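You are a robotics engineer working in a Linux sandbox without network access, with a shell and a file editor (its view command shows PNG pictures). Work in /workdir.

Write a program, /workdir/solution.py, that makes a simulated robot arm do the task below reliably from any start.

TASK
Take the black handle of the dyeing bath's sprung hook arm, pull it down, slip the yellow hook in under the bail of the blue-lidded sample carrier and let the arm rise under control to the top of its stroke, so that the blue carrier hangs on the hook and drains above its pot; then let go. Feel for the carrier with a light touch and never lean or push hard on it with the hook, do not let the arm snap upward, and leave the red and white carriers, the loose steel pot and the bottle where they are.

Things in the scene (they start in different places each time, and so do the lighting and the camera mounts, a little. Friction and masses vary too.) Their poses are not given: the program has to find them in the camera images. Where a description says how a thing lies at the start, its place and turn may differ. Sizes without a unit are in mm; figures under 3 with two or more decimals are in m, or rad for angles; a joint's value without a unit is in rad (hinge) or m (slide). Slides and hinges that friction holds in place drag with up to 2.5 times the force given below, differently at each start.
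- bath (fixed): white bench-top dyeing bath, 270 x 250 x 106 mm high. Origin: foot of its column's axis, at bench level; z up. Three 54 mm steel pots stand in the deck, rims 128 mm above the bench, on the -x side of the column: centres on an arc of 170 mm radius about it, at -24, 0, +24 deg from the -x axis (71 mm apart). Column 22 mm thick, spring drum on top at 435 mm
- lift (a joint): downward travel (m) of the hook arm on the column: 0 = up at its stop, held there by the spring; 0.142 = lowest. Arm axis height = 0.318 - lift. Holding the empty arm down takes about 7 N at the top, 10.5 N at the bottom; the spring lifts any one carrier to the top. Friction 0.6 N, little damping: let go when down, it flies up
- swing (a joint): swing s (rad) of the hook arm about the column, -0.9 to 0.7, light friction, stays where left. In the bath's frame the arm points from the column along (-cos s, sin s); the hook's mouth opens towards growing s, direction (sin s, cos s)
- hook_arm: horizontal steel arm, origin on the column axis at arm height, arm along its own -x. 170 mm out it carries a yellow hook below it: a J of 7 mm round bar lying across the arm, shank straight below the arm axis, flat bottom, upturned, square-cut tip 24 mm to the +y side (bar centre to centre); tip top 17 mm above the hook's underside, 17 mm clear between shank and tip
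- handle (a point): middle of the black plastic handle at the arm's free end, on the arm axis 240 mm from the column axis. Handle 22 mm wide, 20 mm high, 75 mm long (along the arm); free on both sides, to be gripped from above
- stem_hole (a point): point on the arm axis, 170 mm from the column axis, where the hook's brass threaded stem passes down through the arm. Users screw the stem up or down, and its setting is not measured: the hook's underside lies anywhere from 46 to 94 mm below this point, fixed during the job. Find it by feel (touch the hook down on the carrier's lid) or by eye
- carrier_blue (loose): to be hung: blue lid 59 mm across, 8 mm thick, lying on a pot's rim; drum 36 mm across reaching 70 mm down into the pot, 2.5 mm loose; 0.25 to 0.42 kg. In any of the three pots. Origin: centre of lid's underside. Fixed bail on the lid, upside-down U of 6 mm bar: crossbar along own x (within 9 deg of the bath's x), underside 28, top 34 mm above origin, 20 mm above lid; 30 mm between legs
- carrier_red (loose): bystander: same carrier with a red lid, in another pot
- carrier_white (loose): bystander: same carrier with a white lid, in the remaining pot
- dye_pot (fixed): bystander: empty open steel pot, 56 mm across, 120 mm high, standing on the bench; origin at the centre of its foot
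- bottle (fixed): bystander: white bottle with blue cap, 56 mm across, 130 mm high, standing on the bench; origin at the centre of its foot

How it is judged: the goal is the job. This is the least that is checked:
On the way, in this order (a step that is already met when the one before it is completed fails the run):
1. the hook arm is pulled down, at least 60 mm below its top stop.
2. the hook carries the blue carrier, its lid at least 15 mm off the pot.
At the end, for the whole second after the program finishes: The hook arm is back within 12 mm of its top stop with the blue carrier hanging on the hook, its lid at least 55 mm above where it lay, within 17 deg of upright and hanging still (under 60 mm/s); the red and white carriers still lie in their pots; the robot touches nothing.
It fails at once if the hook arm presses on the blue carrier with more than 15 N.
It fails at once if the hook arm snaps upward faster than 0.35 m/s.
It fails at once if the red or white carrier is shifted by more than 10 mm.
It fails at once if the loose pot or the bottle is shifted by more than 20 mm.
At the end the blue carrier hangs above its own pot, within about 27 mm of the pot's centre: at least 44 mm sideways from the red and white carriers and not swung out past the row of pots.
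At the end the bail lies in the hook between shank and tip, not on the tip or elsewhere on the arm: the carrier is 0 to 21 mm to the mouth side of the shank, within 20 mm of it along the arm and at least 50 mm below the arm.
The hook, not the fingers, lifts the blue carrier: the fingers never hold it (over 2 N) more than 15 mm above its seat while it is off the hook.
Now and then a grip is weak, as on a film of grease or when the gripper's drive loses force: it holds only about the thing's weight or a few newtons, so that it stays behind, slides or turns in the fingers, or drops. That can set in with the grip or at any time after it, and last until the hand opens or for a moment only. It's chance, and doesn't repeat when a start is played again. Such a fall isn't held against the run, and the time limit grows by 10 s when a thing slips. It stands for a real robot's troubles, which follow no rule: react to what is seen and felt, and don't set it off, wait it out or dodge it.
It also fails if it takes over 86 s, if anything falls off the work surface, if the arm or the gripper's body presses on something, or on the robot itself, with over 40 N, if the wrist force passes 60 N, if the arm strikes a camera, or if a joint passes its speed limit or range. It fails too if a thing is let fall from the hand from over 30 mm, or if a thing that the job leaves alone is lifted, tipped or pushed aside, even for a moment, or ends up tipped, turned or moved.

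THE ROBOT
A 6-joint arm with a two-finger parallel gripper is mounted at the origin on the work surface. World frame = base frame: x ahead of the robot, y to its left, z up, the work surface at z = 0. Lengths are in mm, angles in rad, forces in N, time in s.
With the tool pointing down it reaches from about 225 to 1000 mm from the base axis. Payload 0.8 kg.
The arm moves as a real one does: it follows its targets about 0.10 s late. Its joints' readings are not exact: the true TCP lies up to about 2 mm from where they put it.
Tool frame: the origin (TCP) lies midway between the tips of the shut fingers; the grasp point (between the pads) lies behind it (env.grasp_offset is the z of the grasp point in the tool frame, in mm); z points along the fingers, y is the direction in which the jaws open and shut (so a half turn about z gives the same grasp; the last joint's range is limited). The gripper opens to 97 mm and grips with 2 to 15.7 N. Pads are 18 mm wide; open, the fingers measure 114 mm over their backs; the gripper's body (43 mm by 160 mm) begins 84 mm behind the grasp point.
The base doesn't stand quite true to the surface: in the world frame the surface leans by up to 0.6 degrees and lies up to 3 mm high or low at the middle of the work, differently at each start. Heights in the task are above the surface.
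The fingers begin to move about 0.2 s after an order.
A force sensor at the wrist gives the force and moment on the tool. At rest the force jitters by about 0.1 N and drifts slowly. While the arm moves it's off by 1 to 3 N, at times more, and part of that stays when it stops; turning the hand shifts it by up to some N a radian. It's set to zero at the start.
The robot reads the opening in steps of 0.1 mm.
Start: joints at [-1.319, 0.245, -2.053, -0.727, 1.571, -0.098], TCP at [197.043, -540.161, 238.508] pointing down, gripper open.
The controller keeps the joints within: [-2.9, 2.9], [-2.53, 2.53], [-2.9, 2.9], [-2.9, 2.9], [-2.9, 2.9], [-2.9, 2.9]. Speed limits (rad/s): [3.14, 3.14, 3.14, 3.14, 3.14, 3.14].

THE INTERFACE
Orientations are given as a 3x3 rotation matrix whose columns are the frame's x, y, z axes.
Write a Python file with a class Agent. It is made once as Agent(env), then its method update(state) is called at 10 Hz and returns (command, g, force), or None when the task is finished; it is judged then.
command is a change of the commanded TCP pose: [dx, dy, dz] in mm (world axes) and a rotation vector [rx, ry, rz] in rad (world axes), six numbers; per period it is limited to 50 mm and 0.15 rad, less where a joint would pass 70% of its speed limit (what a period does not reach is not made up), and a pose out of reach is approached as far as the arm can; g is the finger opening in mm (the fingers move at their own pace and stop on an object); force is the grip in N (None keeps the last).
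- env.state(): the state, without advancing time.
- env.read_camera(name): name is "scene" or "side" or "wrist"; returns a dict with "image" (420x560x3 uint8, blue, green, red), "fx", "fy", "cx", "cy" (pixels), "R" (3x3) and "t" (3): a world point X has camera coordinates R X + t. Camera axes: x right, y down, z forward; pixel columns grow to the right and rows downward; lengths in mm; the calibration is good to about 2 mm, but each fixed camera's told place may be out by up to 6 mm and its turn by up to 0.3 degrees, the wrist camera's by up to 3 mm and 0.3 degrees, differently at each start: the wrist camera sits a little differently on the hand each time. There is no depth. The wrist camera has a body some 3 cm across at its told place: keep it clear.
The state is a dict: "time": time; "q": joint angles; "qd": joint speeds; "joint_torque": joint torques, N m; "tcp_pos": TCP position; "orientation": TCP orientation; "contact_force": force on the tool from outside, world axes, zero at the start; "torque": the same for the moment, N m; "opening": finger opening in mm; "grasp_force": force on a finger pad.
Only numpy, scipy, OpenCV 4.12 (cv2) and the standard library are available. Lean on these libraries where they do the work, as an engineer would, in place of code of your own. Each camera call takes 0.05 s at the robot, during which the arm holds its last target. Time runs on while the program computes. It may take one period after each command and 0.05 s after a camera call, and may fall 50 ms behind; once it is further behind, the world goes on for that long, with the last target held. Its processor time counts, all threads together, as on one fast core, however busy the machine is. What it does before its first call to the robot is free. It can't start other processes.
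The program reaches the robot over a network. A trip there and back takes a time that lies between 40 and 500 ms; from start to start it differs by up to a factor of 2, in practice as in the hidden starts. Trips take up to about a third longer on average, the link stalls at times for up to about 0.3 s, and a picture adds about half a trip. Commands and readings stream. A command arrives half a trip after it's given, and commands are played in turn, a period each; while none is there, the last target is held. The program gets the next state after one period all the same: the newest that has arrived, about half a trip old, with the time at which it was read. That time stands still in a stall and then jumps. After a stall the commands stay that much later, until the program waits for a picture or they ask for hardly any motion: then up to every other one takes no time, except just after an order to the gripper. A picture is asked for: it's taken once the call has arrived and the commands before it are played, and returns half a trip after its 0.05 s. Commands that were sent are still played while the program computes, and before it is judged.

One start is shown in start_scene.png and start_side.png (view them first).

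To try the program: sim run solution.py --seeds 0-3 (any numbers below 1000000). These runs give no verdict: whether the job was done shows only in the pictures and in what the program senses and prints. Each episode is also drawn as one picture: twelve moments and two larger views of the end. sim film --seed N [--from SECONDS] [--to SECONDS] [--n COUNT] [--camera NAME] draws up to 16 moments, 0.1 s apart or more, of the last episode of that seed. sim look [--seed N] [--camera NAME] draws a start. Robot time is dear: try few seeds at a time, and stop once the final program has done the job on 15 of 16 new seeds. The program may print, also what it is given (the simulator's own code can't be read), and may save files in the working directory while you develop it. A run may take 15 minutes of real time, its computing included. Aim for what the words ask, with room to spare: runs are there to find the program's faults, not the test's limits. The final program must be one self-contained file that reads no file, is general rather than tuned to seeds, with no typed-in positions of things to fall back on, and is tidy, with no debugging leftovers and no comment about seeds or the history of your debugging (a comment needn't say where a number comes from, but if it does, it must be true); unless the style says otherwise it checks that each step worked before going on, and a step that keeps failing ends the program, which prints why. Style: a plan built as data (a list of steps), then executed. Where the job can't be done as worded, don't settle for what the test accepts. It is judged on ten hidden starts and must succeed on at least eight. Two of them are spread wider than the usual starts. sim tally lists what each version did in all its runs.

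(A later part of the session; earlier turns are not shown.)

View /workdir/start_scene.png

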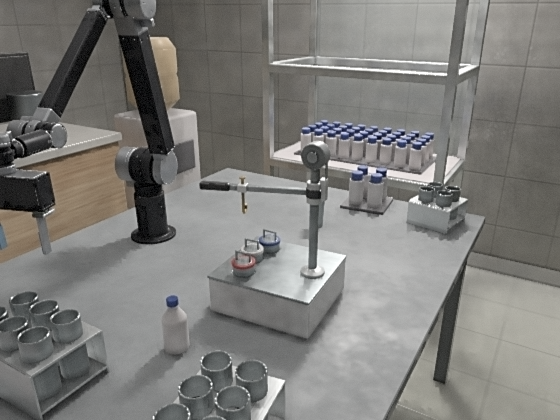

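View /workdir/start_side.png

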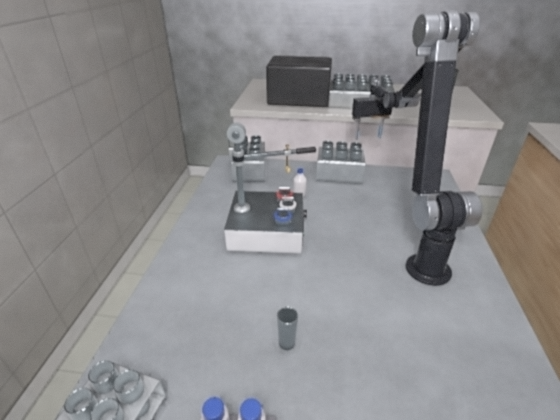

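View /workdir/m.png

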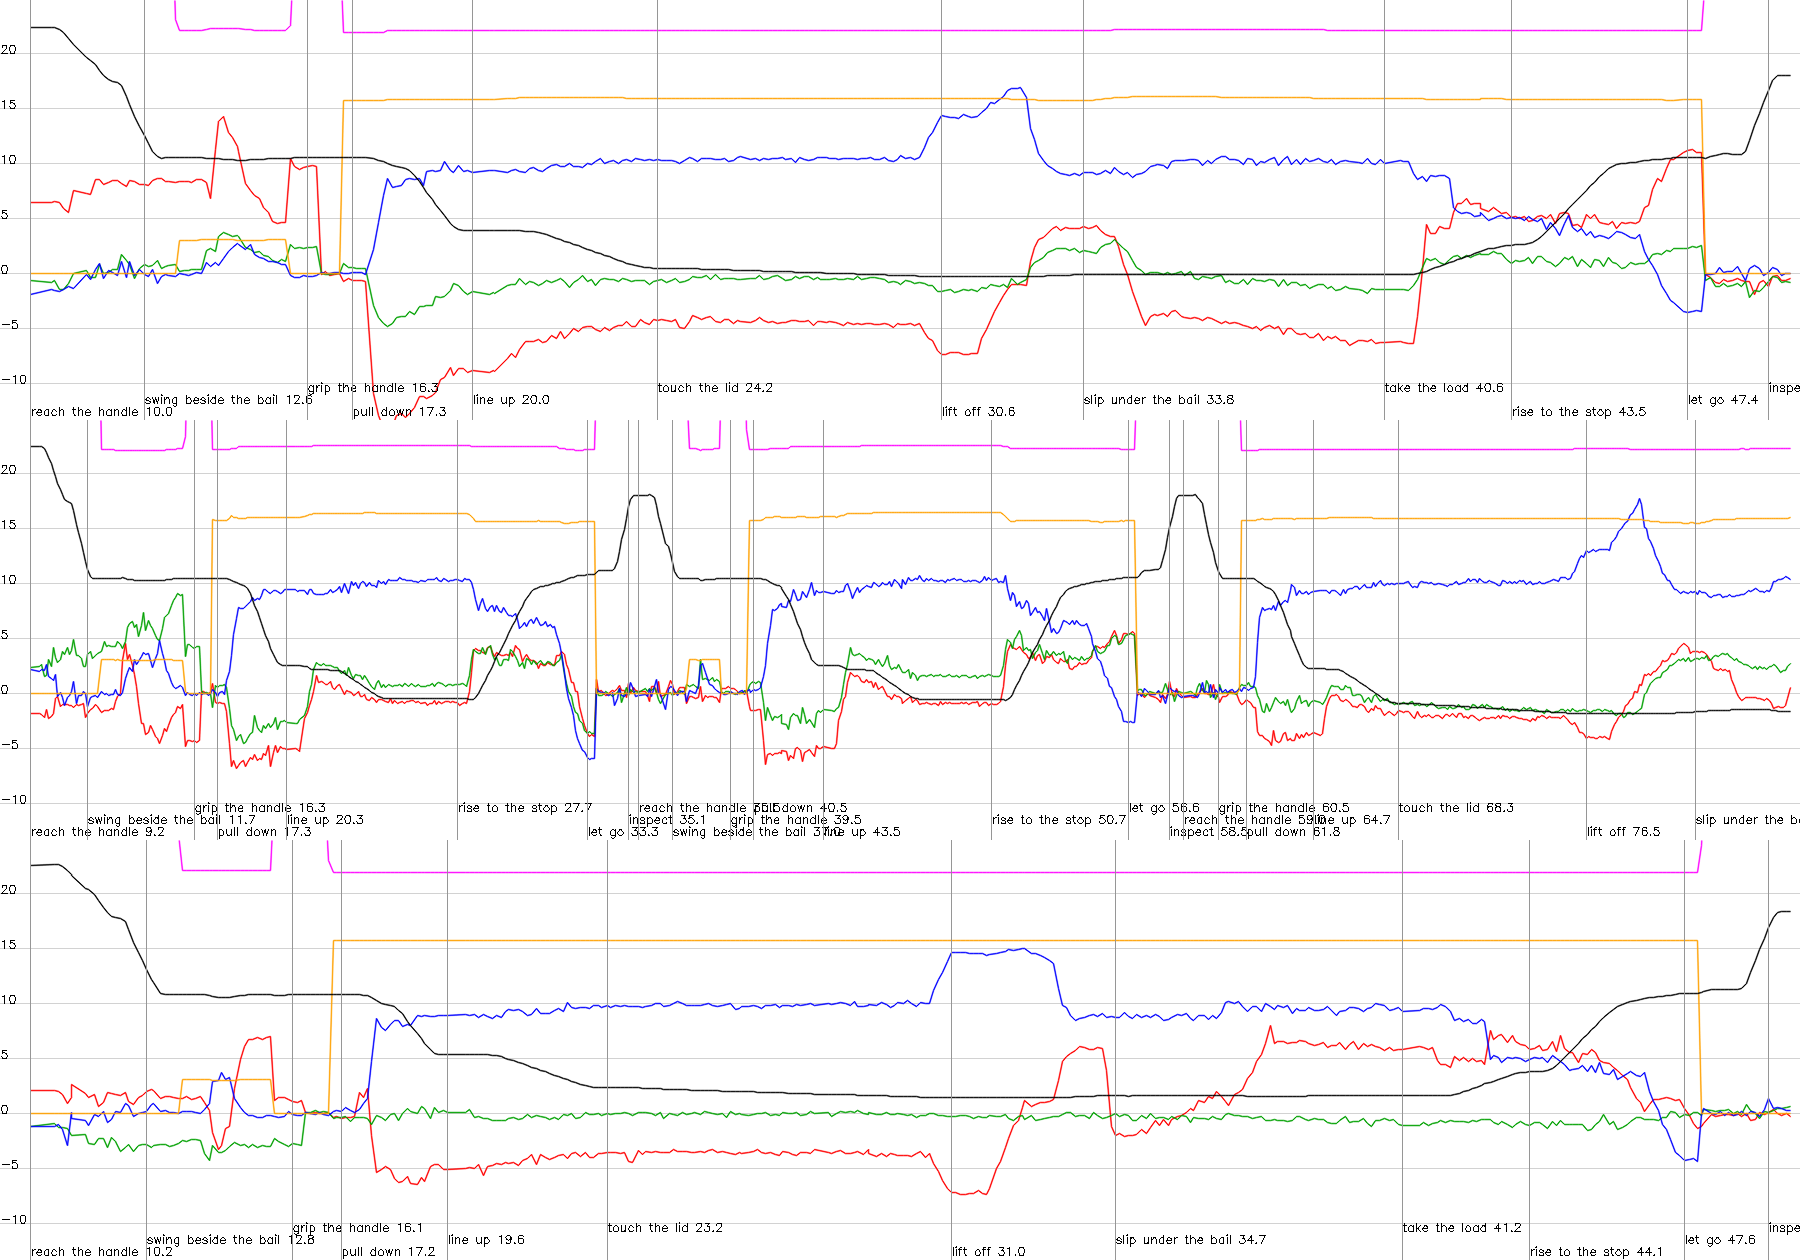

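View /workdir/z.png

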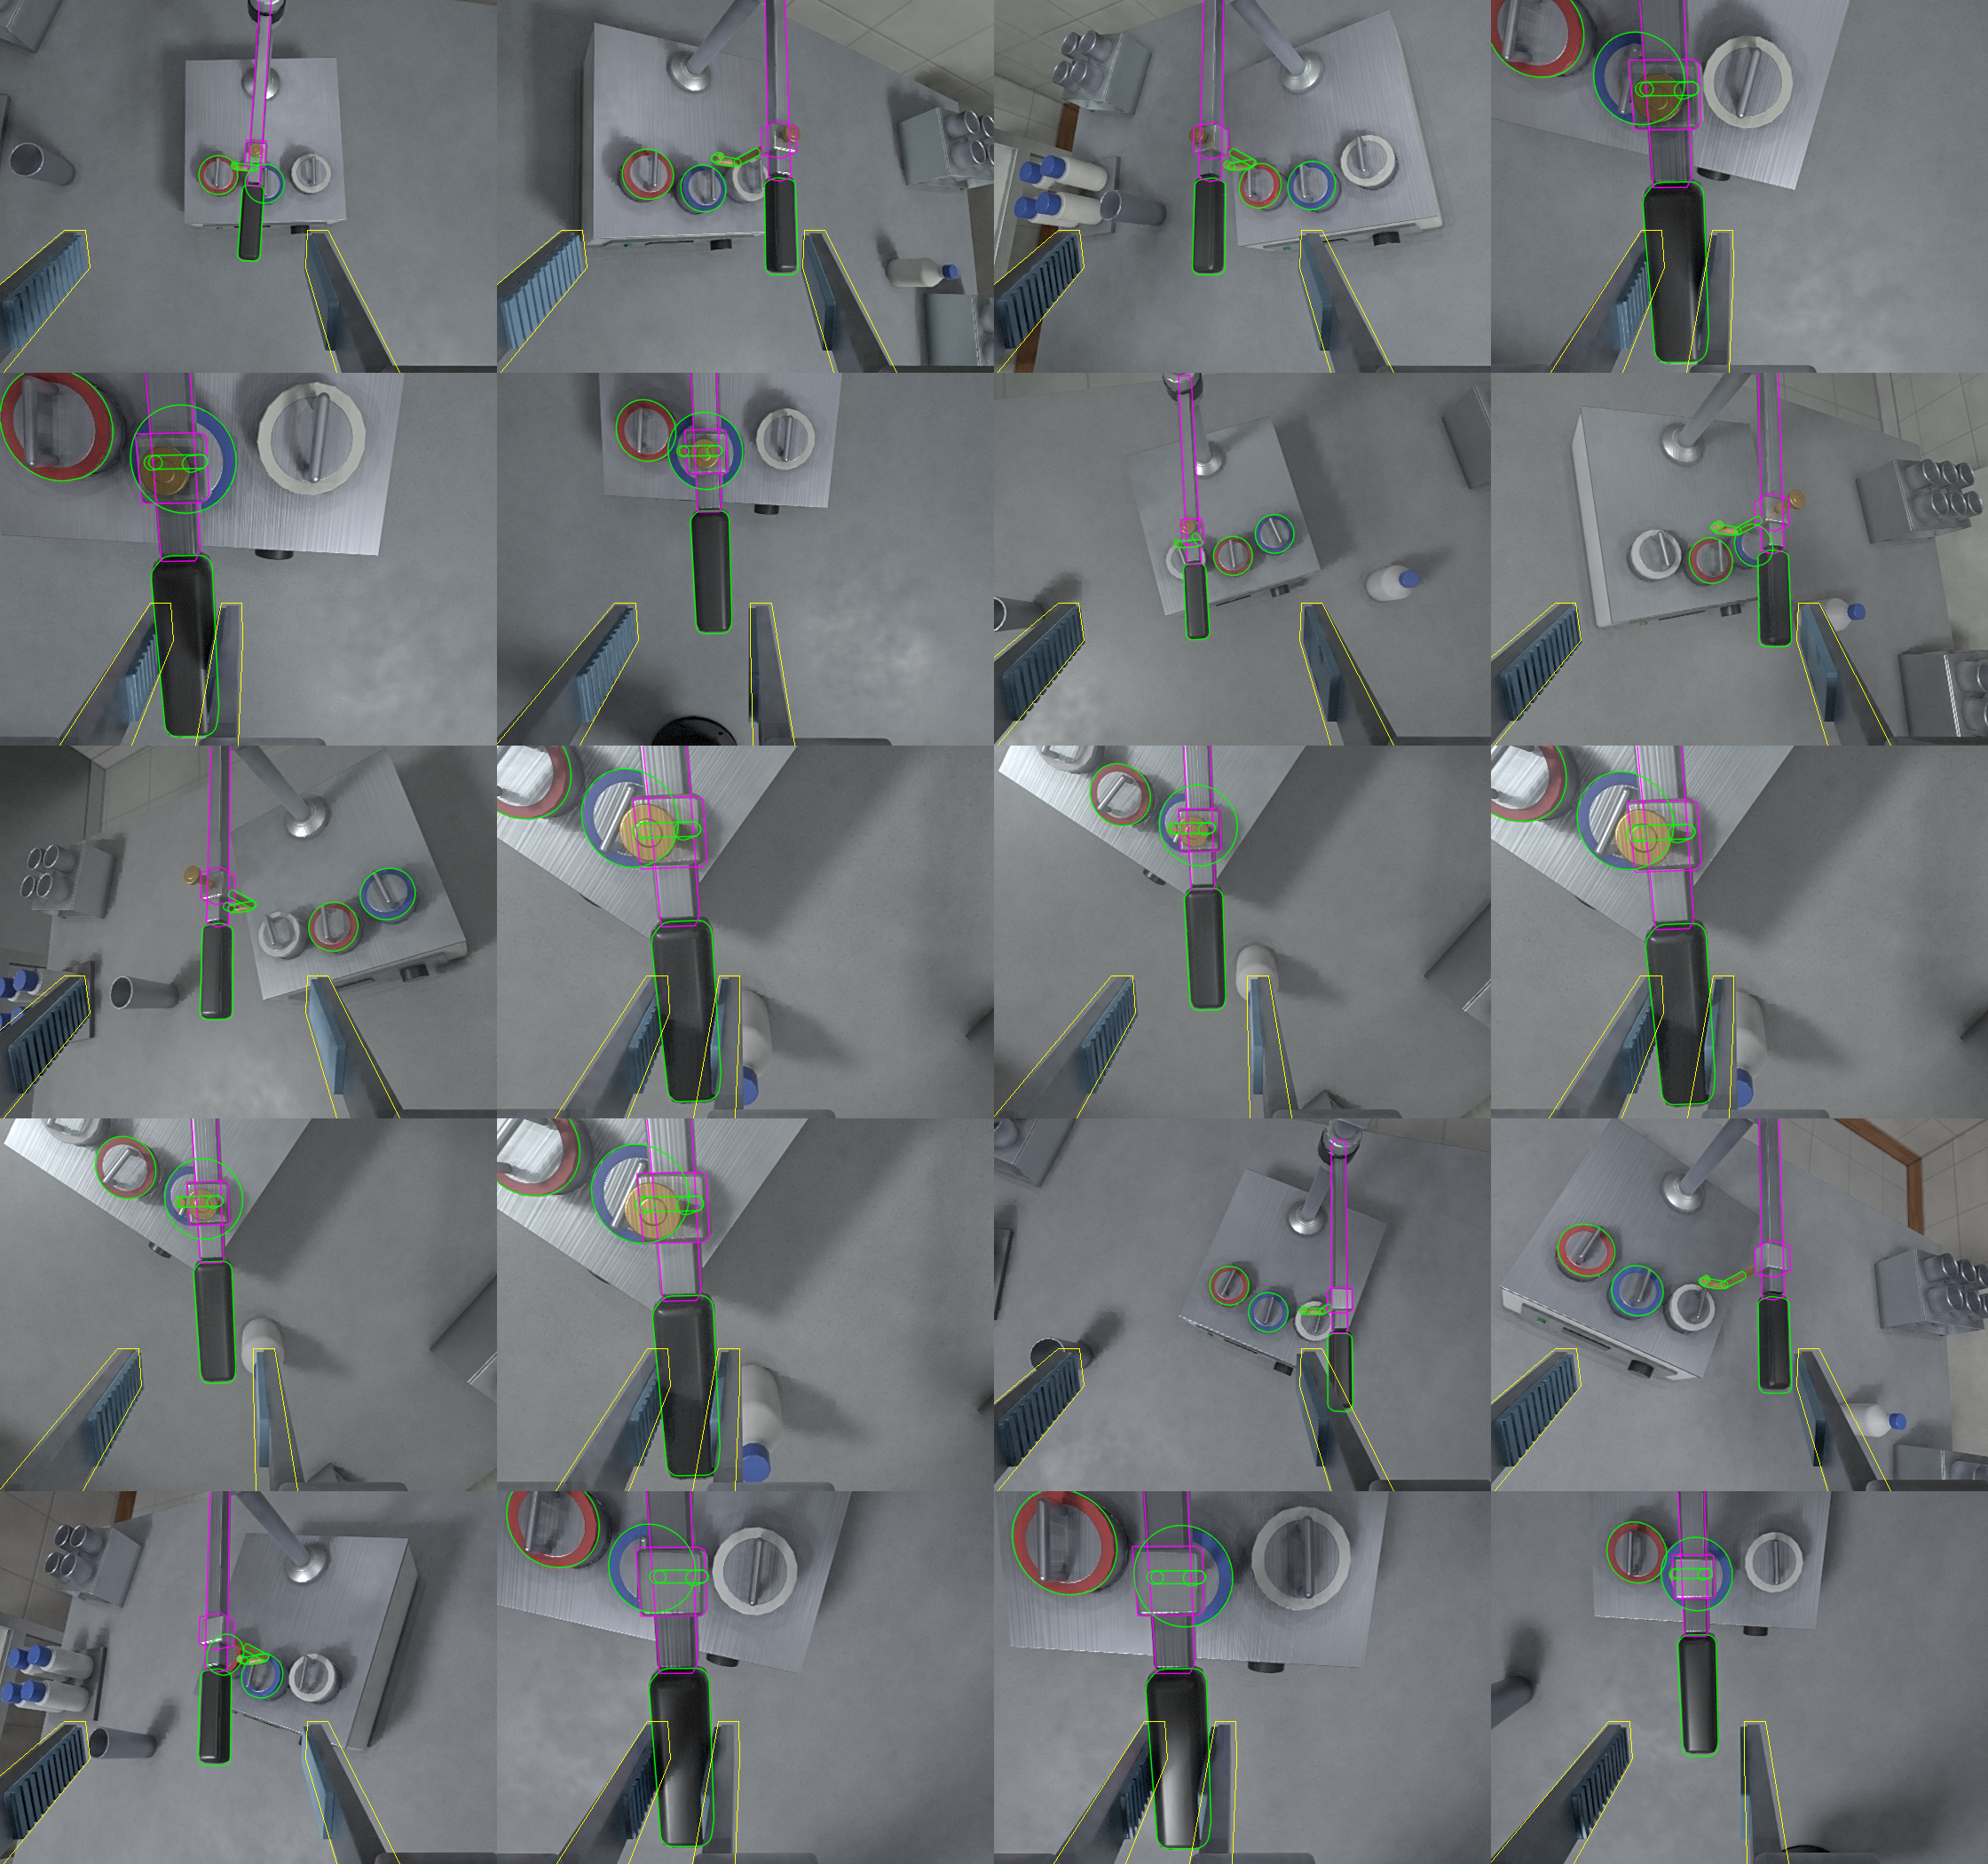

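```bash
cd /workdir; cat > dump.py <<'E'
import pickle,numpy as np,sys
from scipy.spatial.transform import Rotation as R
np.set_printoptions(precision=2,suppress=True,linewidth=220)
p,log,f=pickle.load(open(f'L/{sys.argv[1]}.pkl','rb'));a,b,k=map(float,sys.argv[2:5])
for i,l in enumerate(log):
  s=l[1]
  if a<s['time']<b and i%k==0: O=s['orientation'];print(l[0][:6],'%.2f'%s['time'],l[2].round(1),'z%.2f'%s['tcp_pos'][2],s['tcp_pos']-l[2],(s['contact_force']-l[3])@O*[1,-1,-1],O[:2,2]*57,s['torque'],'%.1f %.1f'%(s['opening'],s['grasp_force']))
E
python3 dump.py df68 11 28 4;python3 dump.py df68 74 86 3
```

```text
reach  11.22 [485.   -6.9 326.2] z353.45 [ 0.98 -0.99 27.28] [-1.18  3.37 -0.95] [ 0.24 -0.02] [-0.03 -0.   -0.03] 50.0 0.0
reach  11.61 [485.   -6.9 303.4] z319.93 [ 0.24 -0.49 16.49] [-2.33  2.31 -0.03] [ 0.12 -0.01] [-0.02 -0.01 -0.03] 50.0 0.0
swing  12.02 [485.   -6.9 303.4] z304.16 [ 0.18 -0.48  0.72] [-1.22  3.36 -0.24] [ 0.11 -0.01] [-0.03 -0.01 -0.03] 50.0 0.0
swing  12.41 [485.   -6.9 303.4] z304.18 [ 0.2  -0.44  0.74] [-1.8   4.6  -0.13] [ 0.11 -0.02] [0.14 0.01 0.04] 22.1 3.0
swing  12.82 [484.9 -23.  303.4] z304.20 [ 0.34 15.67  0.75] [-1.65  4.14 -0.16] [ 0.12 -0.02] [0.13 0.01 0.03] 22.1 3.0
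swing  13.22 [489.7 -65.1 303.4] z304.55 [-4.45 40.69  1.11] [ 3.16  3.89 -0.01] [ 0.25 -0.03] [ 0.16 -0.95 -0.04] 22.0 3.0
swing  13.62 [ 502.7 -107.6  303.4] z302.74 [-13.43  41.53  -0.7 ] [3.9  5.74 1.98] [0.1  0.04] [ 0.28 -0.77 -0.07] 22.0 3.0
swing  14.01 [ 523.2 -147.   303.4] z302.45 [-20.93  39.62  -0.99] [-0.16  6.77  3.3 ] [0.1  0.03] [ 0.28 -0.19 -0.04] 22.0 3.0
swing  14.42 [ 549.2 -180.5  303.4] z302.27 [-25.62  33.16  -1.17] [1.01 6.7  2.95] [0.05 0.03] [ 0.24  0.02 -0.03] 22.0 3.0
swing  14.82 [ 560.6 -191.9  303.4] z302.12 [-11.51  12.52  -1.32] [0.01 6.61 4.78] [0.   0.05] [0.2  0.13 0.  ] 22.0 3.0
swing  15.21 [ 560.6 -191.9  303.4] z303.24 [-0.25  1.19 -0.2 ] [3.3  7.08 1.72] [0.05 0.17] [ 0.48 -0.22 -0.02] 22.1 3.0
swing  15.60 [ 560.6 -191.9  303.4] z303.88 [0.3  0.56 0.44] [5.8  7.1  0.44] [0.11 0.19] [ 0.79 -0.52 -0.04] 22.3 3.0
swing  16.02 [ 560.6 -191.9  303.4] z303.73 [-0.59 -1.29  0.29] [0.26 6.17 0.06] [-0.    0.05] [-0.04 -0.03 -0.09] 30.8 0.0
grip t 16.41 [ 560.6 -191.9  303.4] z303.72 [-0.75 -1.75  0.28] [-0.02  6.13 -0.27] [-0.01  0.05] [-0.03 -0.03 -0.09] 32.0 0.0
grip t 16.82 [ 560.6 -191.9  303.4] z304.34 [-0.27 -1.95  0.9 ] [ 0.    0.02 -0.08] [0.06 0.02] [-0.03 -0.03 -0.09] 32.0 0.0
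grip t 17.22 [ 560.6 -191.9  303.4] z304.22 [-0.41 -1.88  0.78] [-0.1   1.07  0.06] [0.02 0.04] [0.12 0.15 0.08] 22.1 15.6
pull d 17.62 [ 560.6 -191.9  297.4] z304.21 [-0.41 -1.87  6.77] [-0.08  1.19 -0.12] [0.02 0.04] [0.12 0.16 0.07] 22.1 15.6
pull d 18.02 [ 560.5 -192.   291.4] z301.41 [ 1.93 -3.61  9.97] [-6.62  2.11  5.37] [ 0.32 -0.27] [-0.25  1.23  0.31] 22.3 16.0
pull d 18.42 [ 560.3 -192.2  280.1] z297.60 [ 3.06 -4.06 17.51] [-7.57  1.27  7.67] [ 0.51 -0.43] [-0.36  1.26  0.21] 22.4 15.9
pull d 18.82 [ 560.1 -192.4  257.9] z285.17 [ 3.57 -4.15 27.27] [-6.77  1.86  8.72] [ 0.61 -0.47] [-0.21  1.15  0.22] 22.4 15.9
pull d 19.22 [ 559.9 -192.6  235.7] z262.88 [ 3.79 -4.2  27.18] [-6.71  1.81  8.86] [ 0.61 -0.47] [-0.14  1.14  0.25] 22.4 16.0
pull d 19.62 [ 559.8 -192.8  219.5] z240.74 [ 4.14 -4.33 21.22] [-6.84  2.55  9.11] [ 0.64 -0.48] [-0.15  1.11  0.24] 22.4 16.0
pull d 20.02 [ 559.7 -192.9  218.8] z225.82 [ 4.08 -4.33  7.01] [-5.18  1.63  9.06] [ 0.6  -0.45] [-0.09  1.    0.23] 22.4 15.9
line u 20.67 [ 558.9 -192.1  218.8] z225.32 [ 4.9  -5.11  6.52] [-5.41  1.65  9.44] [ 0.62 -0.46] [-0.09  1.04  0.24] 22.4 15.9
line u 21.06 [ 555.4 -188.7  218.8] z224.49 [ 7.82 -8.04  5.69] [-3.05  0.18  9.34] [ 0.64 -0.42] [0.02 0.53 0.29] 22.4 16.0
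line u 21.48 [ 552.9 -186.2  218.8] z220.97 [ 7.32 -7.91  2.16] [1.68 1.37 9.07] [ 0.49 -0.05] [ 0.51 -0.04  0.43] 22.5 16.3
line u 21.88 [ 552.9 -186.1  217.1] z220.98 [ 5.17 -6.02  3.86] [2.62 1.21 8.9 ] [ 0.53 -0.  ] [ 0.53 -0.1   0.43] 22.5 16.3
line u 22.28 [ 552.9 -186.1  212.2] z220.83 [ 5.23 -6.06  8.6 ] [2.15 1.24 9.13] [ 0.7  -0.08] [ 0.57 -0.01  0.44] 22.5 16.3
line u 22.68 [ 552.9 -186.1  206.6] z219.37 [ 5.3  -6.1  12.77] [1.64 0.87 9.11] [ 1.01 -0.22] [0.62 0.11 0.44] 22.5 16.4
line u 23.08 [ 552.9 -186.1  201. ] z213.59 [ 5.29 -6.14 12.62] [ 1.26  0.96 10.1 ] [ 1.   -0.22] [0.57 0.16 0.44] 22.5 16.4
line u 23.48 [ 552.9 -186.1  195.3] z207.99 [ 5.27 -6.18 12.64] [0.98 1.22 9.92] [ 0.99 -0.23] [0.51 0.22 0.43] 22.5 16.4
line u 23.87 [ 552.9 -186.1  190. ] z202.40 [ 5.26 -6.21 12.4 ] [ 0.24  0.91 10.03] [ 0.98 -0.23] [0.47 0.28 0.44] 22.5 16.4
line u 24.27 [ 552.9 -186.1  187.5] z197.01 [ 5.24 -6.22  9.55] [ 0.49  1.07 10.2 ] [ 0.97 -0.23] [0.43 0.32 0.43] 22.5 16.4
line u 24.68 [ 552.9 -186.1  187.4] z194.76 [ 5.24 -6.21  7.4 ] [-0.04  1.01 10.3 ] [ 0.96 -0.23] [0.41 0.33 0.44] 22.5 16.4
line u 25.07 [ 552.9 -186.1  187.4] z194.71 [ 5.25 -6.23  7.35] [-0.13  0.97 10.27] [ 0.96 -0.23] [0.41 0.34 0.44] 22.5 16.4
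line u 25.47 [ 552.9 -186.1  187.4] z194.70 [ 5.24 -6.22  7.34] [ 0.04  0.95 10.26] [ 0.96 -0.23] [0.41 0.33 0.44] 22.5 16.4
line u 25.88 [ 552.9 -186.1  187.4] z194.71 [ 5.23 -6.22  7.35] [-0.12  0.84 10.15] [ 0.96 -0.23] [0.42 0.34 0.44] 22.5 16.4
line u 26.27 [ 552.9 -186.1  187.4] z194.70 [ 5.23 -6.24  7.34] [-0.1   0.91 10.18] [ 0.96 -0.23] [0.42 0.34 0.44] 22.5 16.4
line u 26.68 [ 552.9 -186.1  187.4] z194.71 [ 5.24 -6.22  7.35] [ 0.07  0.74 10.33] [ 0.96 -0.23] [0.41 0.33 0.44] 22.5 16.4
line u 27.08 [ 552.9 -186.1  187.4] z194.69 [ 5.23 -6.22  7.33] [ 0.02  1.03 10.44] [ 0.96 -0.23] [0.4  0.33 0.44] 22.5 16.4
line u 27.48 [ 552.9 -186.1  187.4] z194.70 [ 5.23 -6.23  7.34] [ 0.07  0.86 10.28] [ 0.96 -0.23] [0.41 0.34 0.44] 22.5 16.4
rise t 27.88 [ 552.9 -186.1  189.8] z194.70 [ 5.23 -6.23  4.9 ] [ 0.02  1.14 10.16] [ 0.96 -0.23] [0.41 0.34 0.43] 22.5 16.4
touch  74.04 [ 556.4 -188.1  178.9] z183.86 [ 2.44 -2.93  4.95] [-2.76  0.82 10.14] [ 0.57 -0.24] [0.1  0.49 0.25] 22.1 15.9
touch  74.35 [ 556.4 -188.1  178.5] z183.45 [ 2.43 -2.92  4.92] [-2.57  0.31  9.94] [ 0.57 -0.24] [0.08 0.49 0.25] 22.1 15.9
touch  74.65 [ 556.4 -188.1  178.1] z183.06 [ 2.44 -2.93  4.93] [-2.74  0.11  9.99] [ 0.57 -0.24] [0.09 0.5  0.26] 22.1 15.9
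touch  74.95 [ 556.4 -188.1  177.7] z182.66 [ 2.43 -2.92  4.92] [-2.79  0.25 10.22] [ 0.57 -0.24] [0.08 0.51 0.25] 22.1 15.9
touch  75.25 [ 556.4 -188.1  177.4] z182.28 [ 2.44 -2.93  4.92] [-2.72  0.38 10.11] [ 0.57 -0.24] [0.08 0.5  0.25] 22.1 15.9
touch  75.54 [ 556.4 -188.1  177. ] z181.89 [ 2.43 -2.92  4.93] [-2.7   0.28 10.55] [ 0.57 -0.24] [0.07 0.51 0.24] 22.1 15.9
touch  75.84 [ 556.4 -188.1  176.6] z181.57 [ 2.47 -2.95  4.99] [-3.02  0.97 10.85] [ 0.58 -0.25] [0.07 0.58 0.26] 22.1 15.9
touch  76.15 [ 556.4 -188.1  176.3] z181.43 [ 2.57 -3.03  5.12] [-3.55  1.35 12.25] [ 0.61 -0.27] [0.08 0.73 0.23] 22.3 15.9
lift o 76.45 [ 556.4 -188.1  176.5] z181.37 [ 2.69 -3.11  4.83] [-3.97  1.7  12.98] [ 0.64 -0.28] [0.04 0.84 0.22] 22.3 15.9
lift o 76.75 [ 556.4 -188.1  177.2] z181.37 [ 2.68 -3.13  4.16] [-3.91  1.59 13.04] [ 0.64 -0.29] [0.04 0.83 0.23] 22.3 15.9
lift o 77.03 [ 556.4 -188.1  177.9] z181.37 [ 2.69 -3.11  3.49] [-3.82  1.66 13.08] [ 0.64 -0.29] [0.05 0.84 0.23] 22.3 15.9
lift o 77.35 [ 556.4 -188.1  178.6] z181.37 [ 2.69 -3.12  2.81] [-4.    1.73 13.1 ] [ 0.64 -0.29] [0.04 0.84 0.22] 22.3 15.9
lift o 77.65 [ 556.4 -188.1  179.2] z181.35 [ 2.64 -3.07  2.11] [-3.35  0.57 13.98] [ 0.62 -0.27] [0.   0.65 0.22] 22.3 15.8
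lift o 77.95 [ 556.4 -188.1  179.9] z181.31 [ 2.57 -3.03  1.37] [-2.61 -0.08 14.93] [ 0.59 -0.26] [-0.04  0.42  0.21] 22.3 15.8
lift o 78.25 [ 556.4 -188.1  180.7] z181.22 [ 2.46 -2.93  0.56] [-1.96 -0.66 15.63] [ 0.56 -0.23] [-0.02  0.24  0.19] 22.3 15.8
lift o 78.55 [ 556.4 -188.1  181.4] z181.16 [ 2.36 -2.86 -0.26] [-1.17 -1.53 16.71] [ 0.52 -0.21] [-0.04  0.03  0.17] 22.1 15.8
lift o 78.85 [ 556.4 -188.1  182.2] z181.11 [ 2.22 -2.71 -1.09] [-0.45 -1.62 17.15] [ 0.48 -0.17] [ 0.07 -0.13  0.16] 22.1 15.7
lift o 79.15 [ 556.4 -188.1  183. ] z181.22 [ 1.68 -2.25 -1.73] [ 1.69 -1.01 14.05] [ 0.38 -0.08] [ 0.26 -0.33  0.09] 22.1 15.6
lift o 79.45 [ 556.4 -188.1  183.7] z181.28 [ 1.28 -1.88 -2.4 ] [ 2.35 -0.54 12.48] [ 0.3 -0. ] [ 0.31 -0.44  0.03] 22.1 15.6
lift o 79.75 [ 556.4 -188.1  184.4] z181.40 [ 0.93 -1.56 -2.97] [ 3.45 -0.81 10.82] [0.24 0.07] [ 0.36 -0.55 -0.03] 22.1 15.5
lift o 80.04 [ 556.4 -188.1  185. ] z181.56 [ 0.62 -1.3  -3.43] [ 4.04 -0.59 10.2 ] [0.19 0.12] [ 0.38 -0.66 -0.08] 22.1 15.5
lift o 80.33 [ 556.4 -188.1  185.5] z181.87 [ 0.41 -1.11 -3.6 ] [ 4.65 -0.66  9.4 ] [0.16 0.15] [ 0.39 -0.75 -0.11] 22.1 15.5
lift o 80.65 [ 556.4 -188.1  185.8] z182.17 [ 0.23 -0.93 -3.67] [ 5.4  -1.03  9.2 ] [0.14 0.18] [ 0.39 -0.84 -0.15] 22.1 15.4
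lift o 80.95 [ 556.4 -188.1  186. ] z182.59 [ 0.25 -0.96 -3.4 ] [ 4.6  -0.58  9.17] [0.13 0.19] [ 0.38 -0.71 -0.14] 22.1 15.5
slip u 81.24 [ 555.9 -187.6  186. ] z182.78 [ 0.74 -1.45 -3.25] [ 4.91 -0.45  8.95] [0.14 0.19] [ 0.39 -0.77 -0.14] 22.1 15.5
slip u 81.54 [ 555.1 -186.8  186.1] z182.78 [ 1.57 -2.26 -3.28] [ 4.83 -0.38  9.14] [0.13 0.19] [ 0.41 -0.74 -0.07] 22.1 15.5
slip u 81.85 [ 554.8 -186.5  185.7] z184.06 [ 1.91 -2.58 -1.64] [4.23 0.1  8.63] [0.24 0.14] [ 0.48 -0.51  0.12] 22.1 15.7
slip u 82.15 [ 554.8 -186.5  185. ] z184.49 [ 1.94 -2.6  -0.51] [3.89 0.87 8.95] [0.28 0.12] [ 0.51 -0.42  0.2 ] 22.1 15.8
slip u 82.45 [ 554.8 -186.5  184.3] z184.46 [ 1.93 -2.57  0.19] [4.05 0.98 8.78] [0.27 0.12] [ 0.51 -0.42  0.2 ] 22.1 15.8
slip u 82.73 [ 554.8 -186.5  183.5] z184.57 [ 2.04 -2.67  1.04] [3.2  1.43 8.81] [0.31 0.1 ] [ 0.5  -0.27  0.22] 22.1 15.8
slip u 83.04 [ 554.8 -186.5  182.7] z184.70 [ 2.21 -2.81  1.97] [1.85 2.26 8.83] [0.36 0.06] [0.47 0.   0.25] 22.1 15.8
slip u 83.34 [ 554.8 -186.5  181.9] z184.70 [ 2.23 -2.83  2.81] [1.63 2.08 9.03] [0.42 0.03] [0.5  0.04 0.26] 22.1 15.8
slip u 83.64 [ 554.8 -186.5  181.1] z184.69 [ 2.26 -2.86  3.63] [1.34 1.81 9.35] [0.49 0.  ] [0.51 0.08 0.26] 22.3 15.8
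slip u 83.95 [ 554.8 -186.5  180.2] z184.67 [ 2.3  -2.86  4.43] [1.41 1.94 9.2 ] [ 0.56 -0.03] [0.53 0.12 0.26] 22.3 15.9
slip u 84.25 [ 554.8 -186.5  179.4] z184.66 [ 2.32 -2.88  5.23] [1.26 1.8  9.31] [ 0.63 -0.06] [0.54 0.16 0.26] 22.3 15.9
slip u 84.55 [ 554.8 -186.5  178.8] z184.02 [ 2.42 -2.96  5.26] [ 0.93  2.69 10.18] [ 0.65 -0.07] [0.55 0.26 0.26] 22.3 15.9
slip u 84.85 [ 554.4 -186.1  178.5] z183.26 [ 2.82 -3.36  4.79] [ 0.48  2.19 10.35] [ 0.64 -0.07] [0.55 0.27 0.27] 22.3 15.9
slip u 85.15 [ 553.3 -185.1  178.4] z182.92 [ 3.74 -4.3   4.5 ] [ 1.43  1.92 10.47] [ 0.66 -0.07] [0.59 0.15 0.29] 22.3 15.9
```

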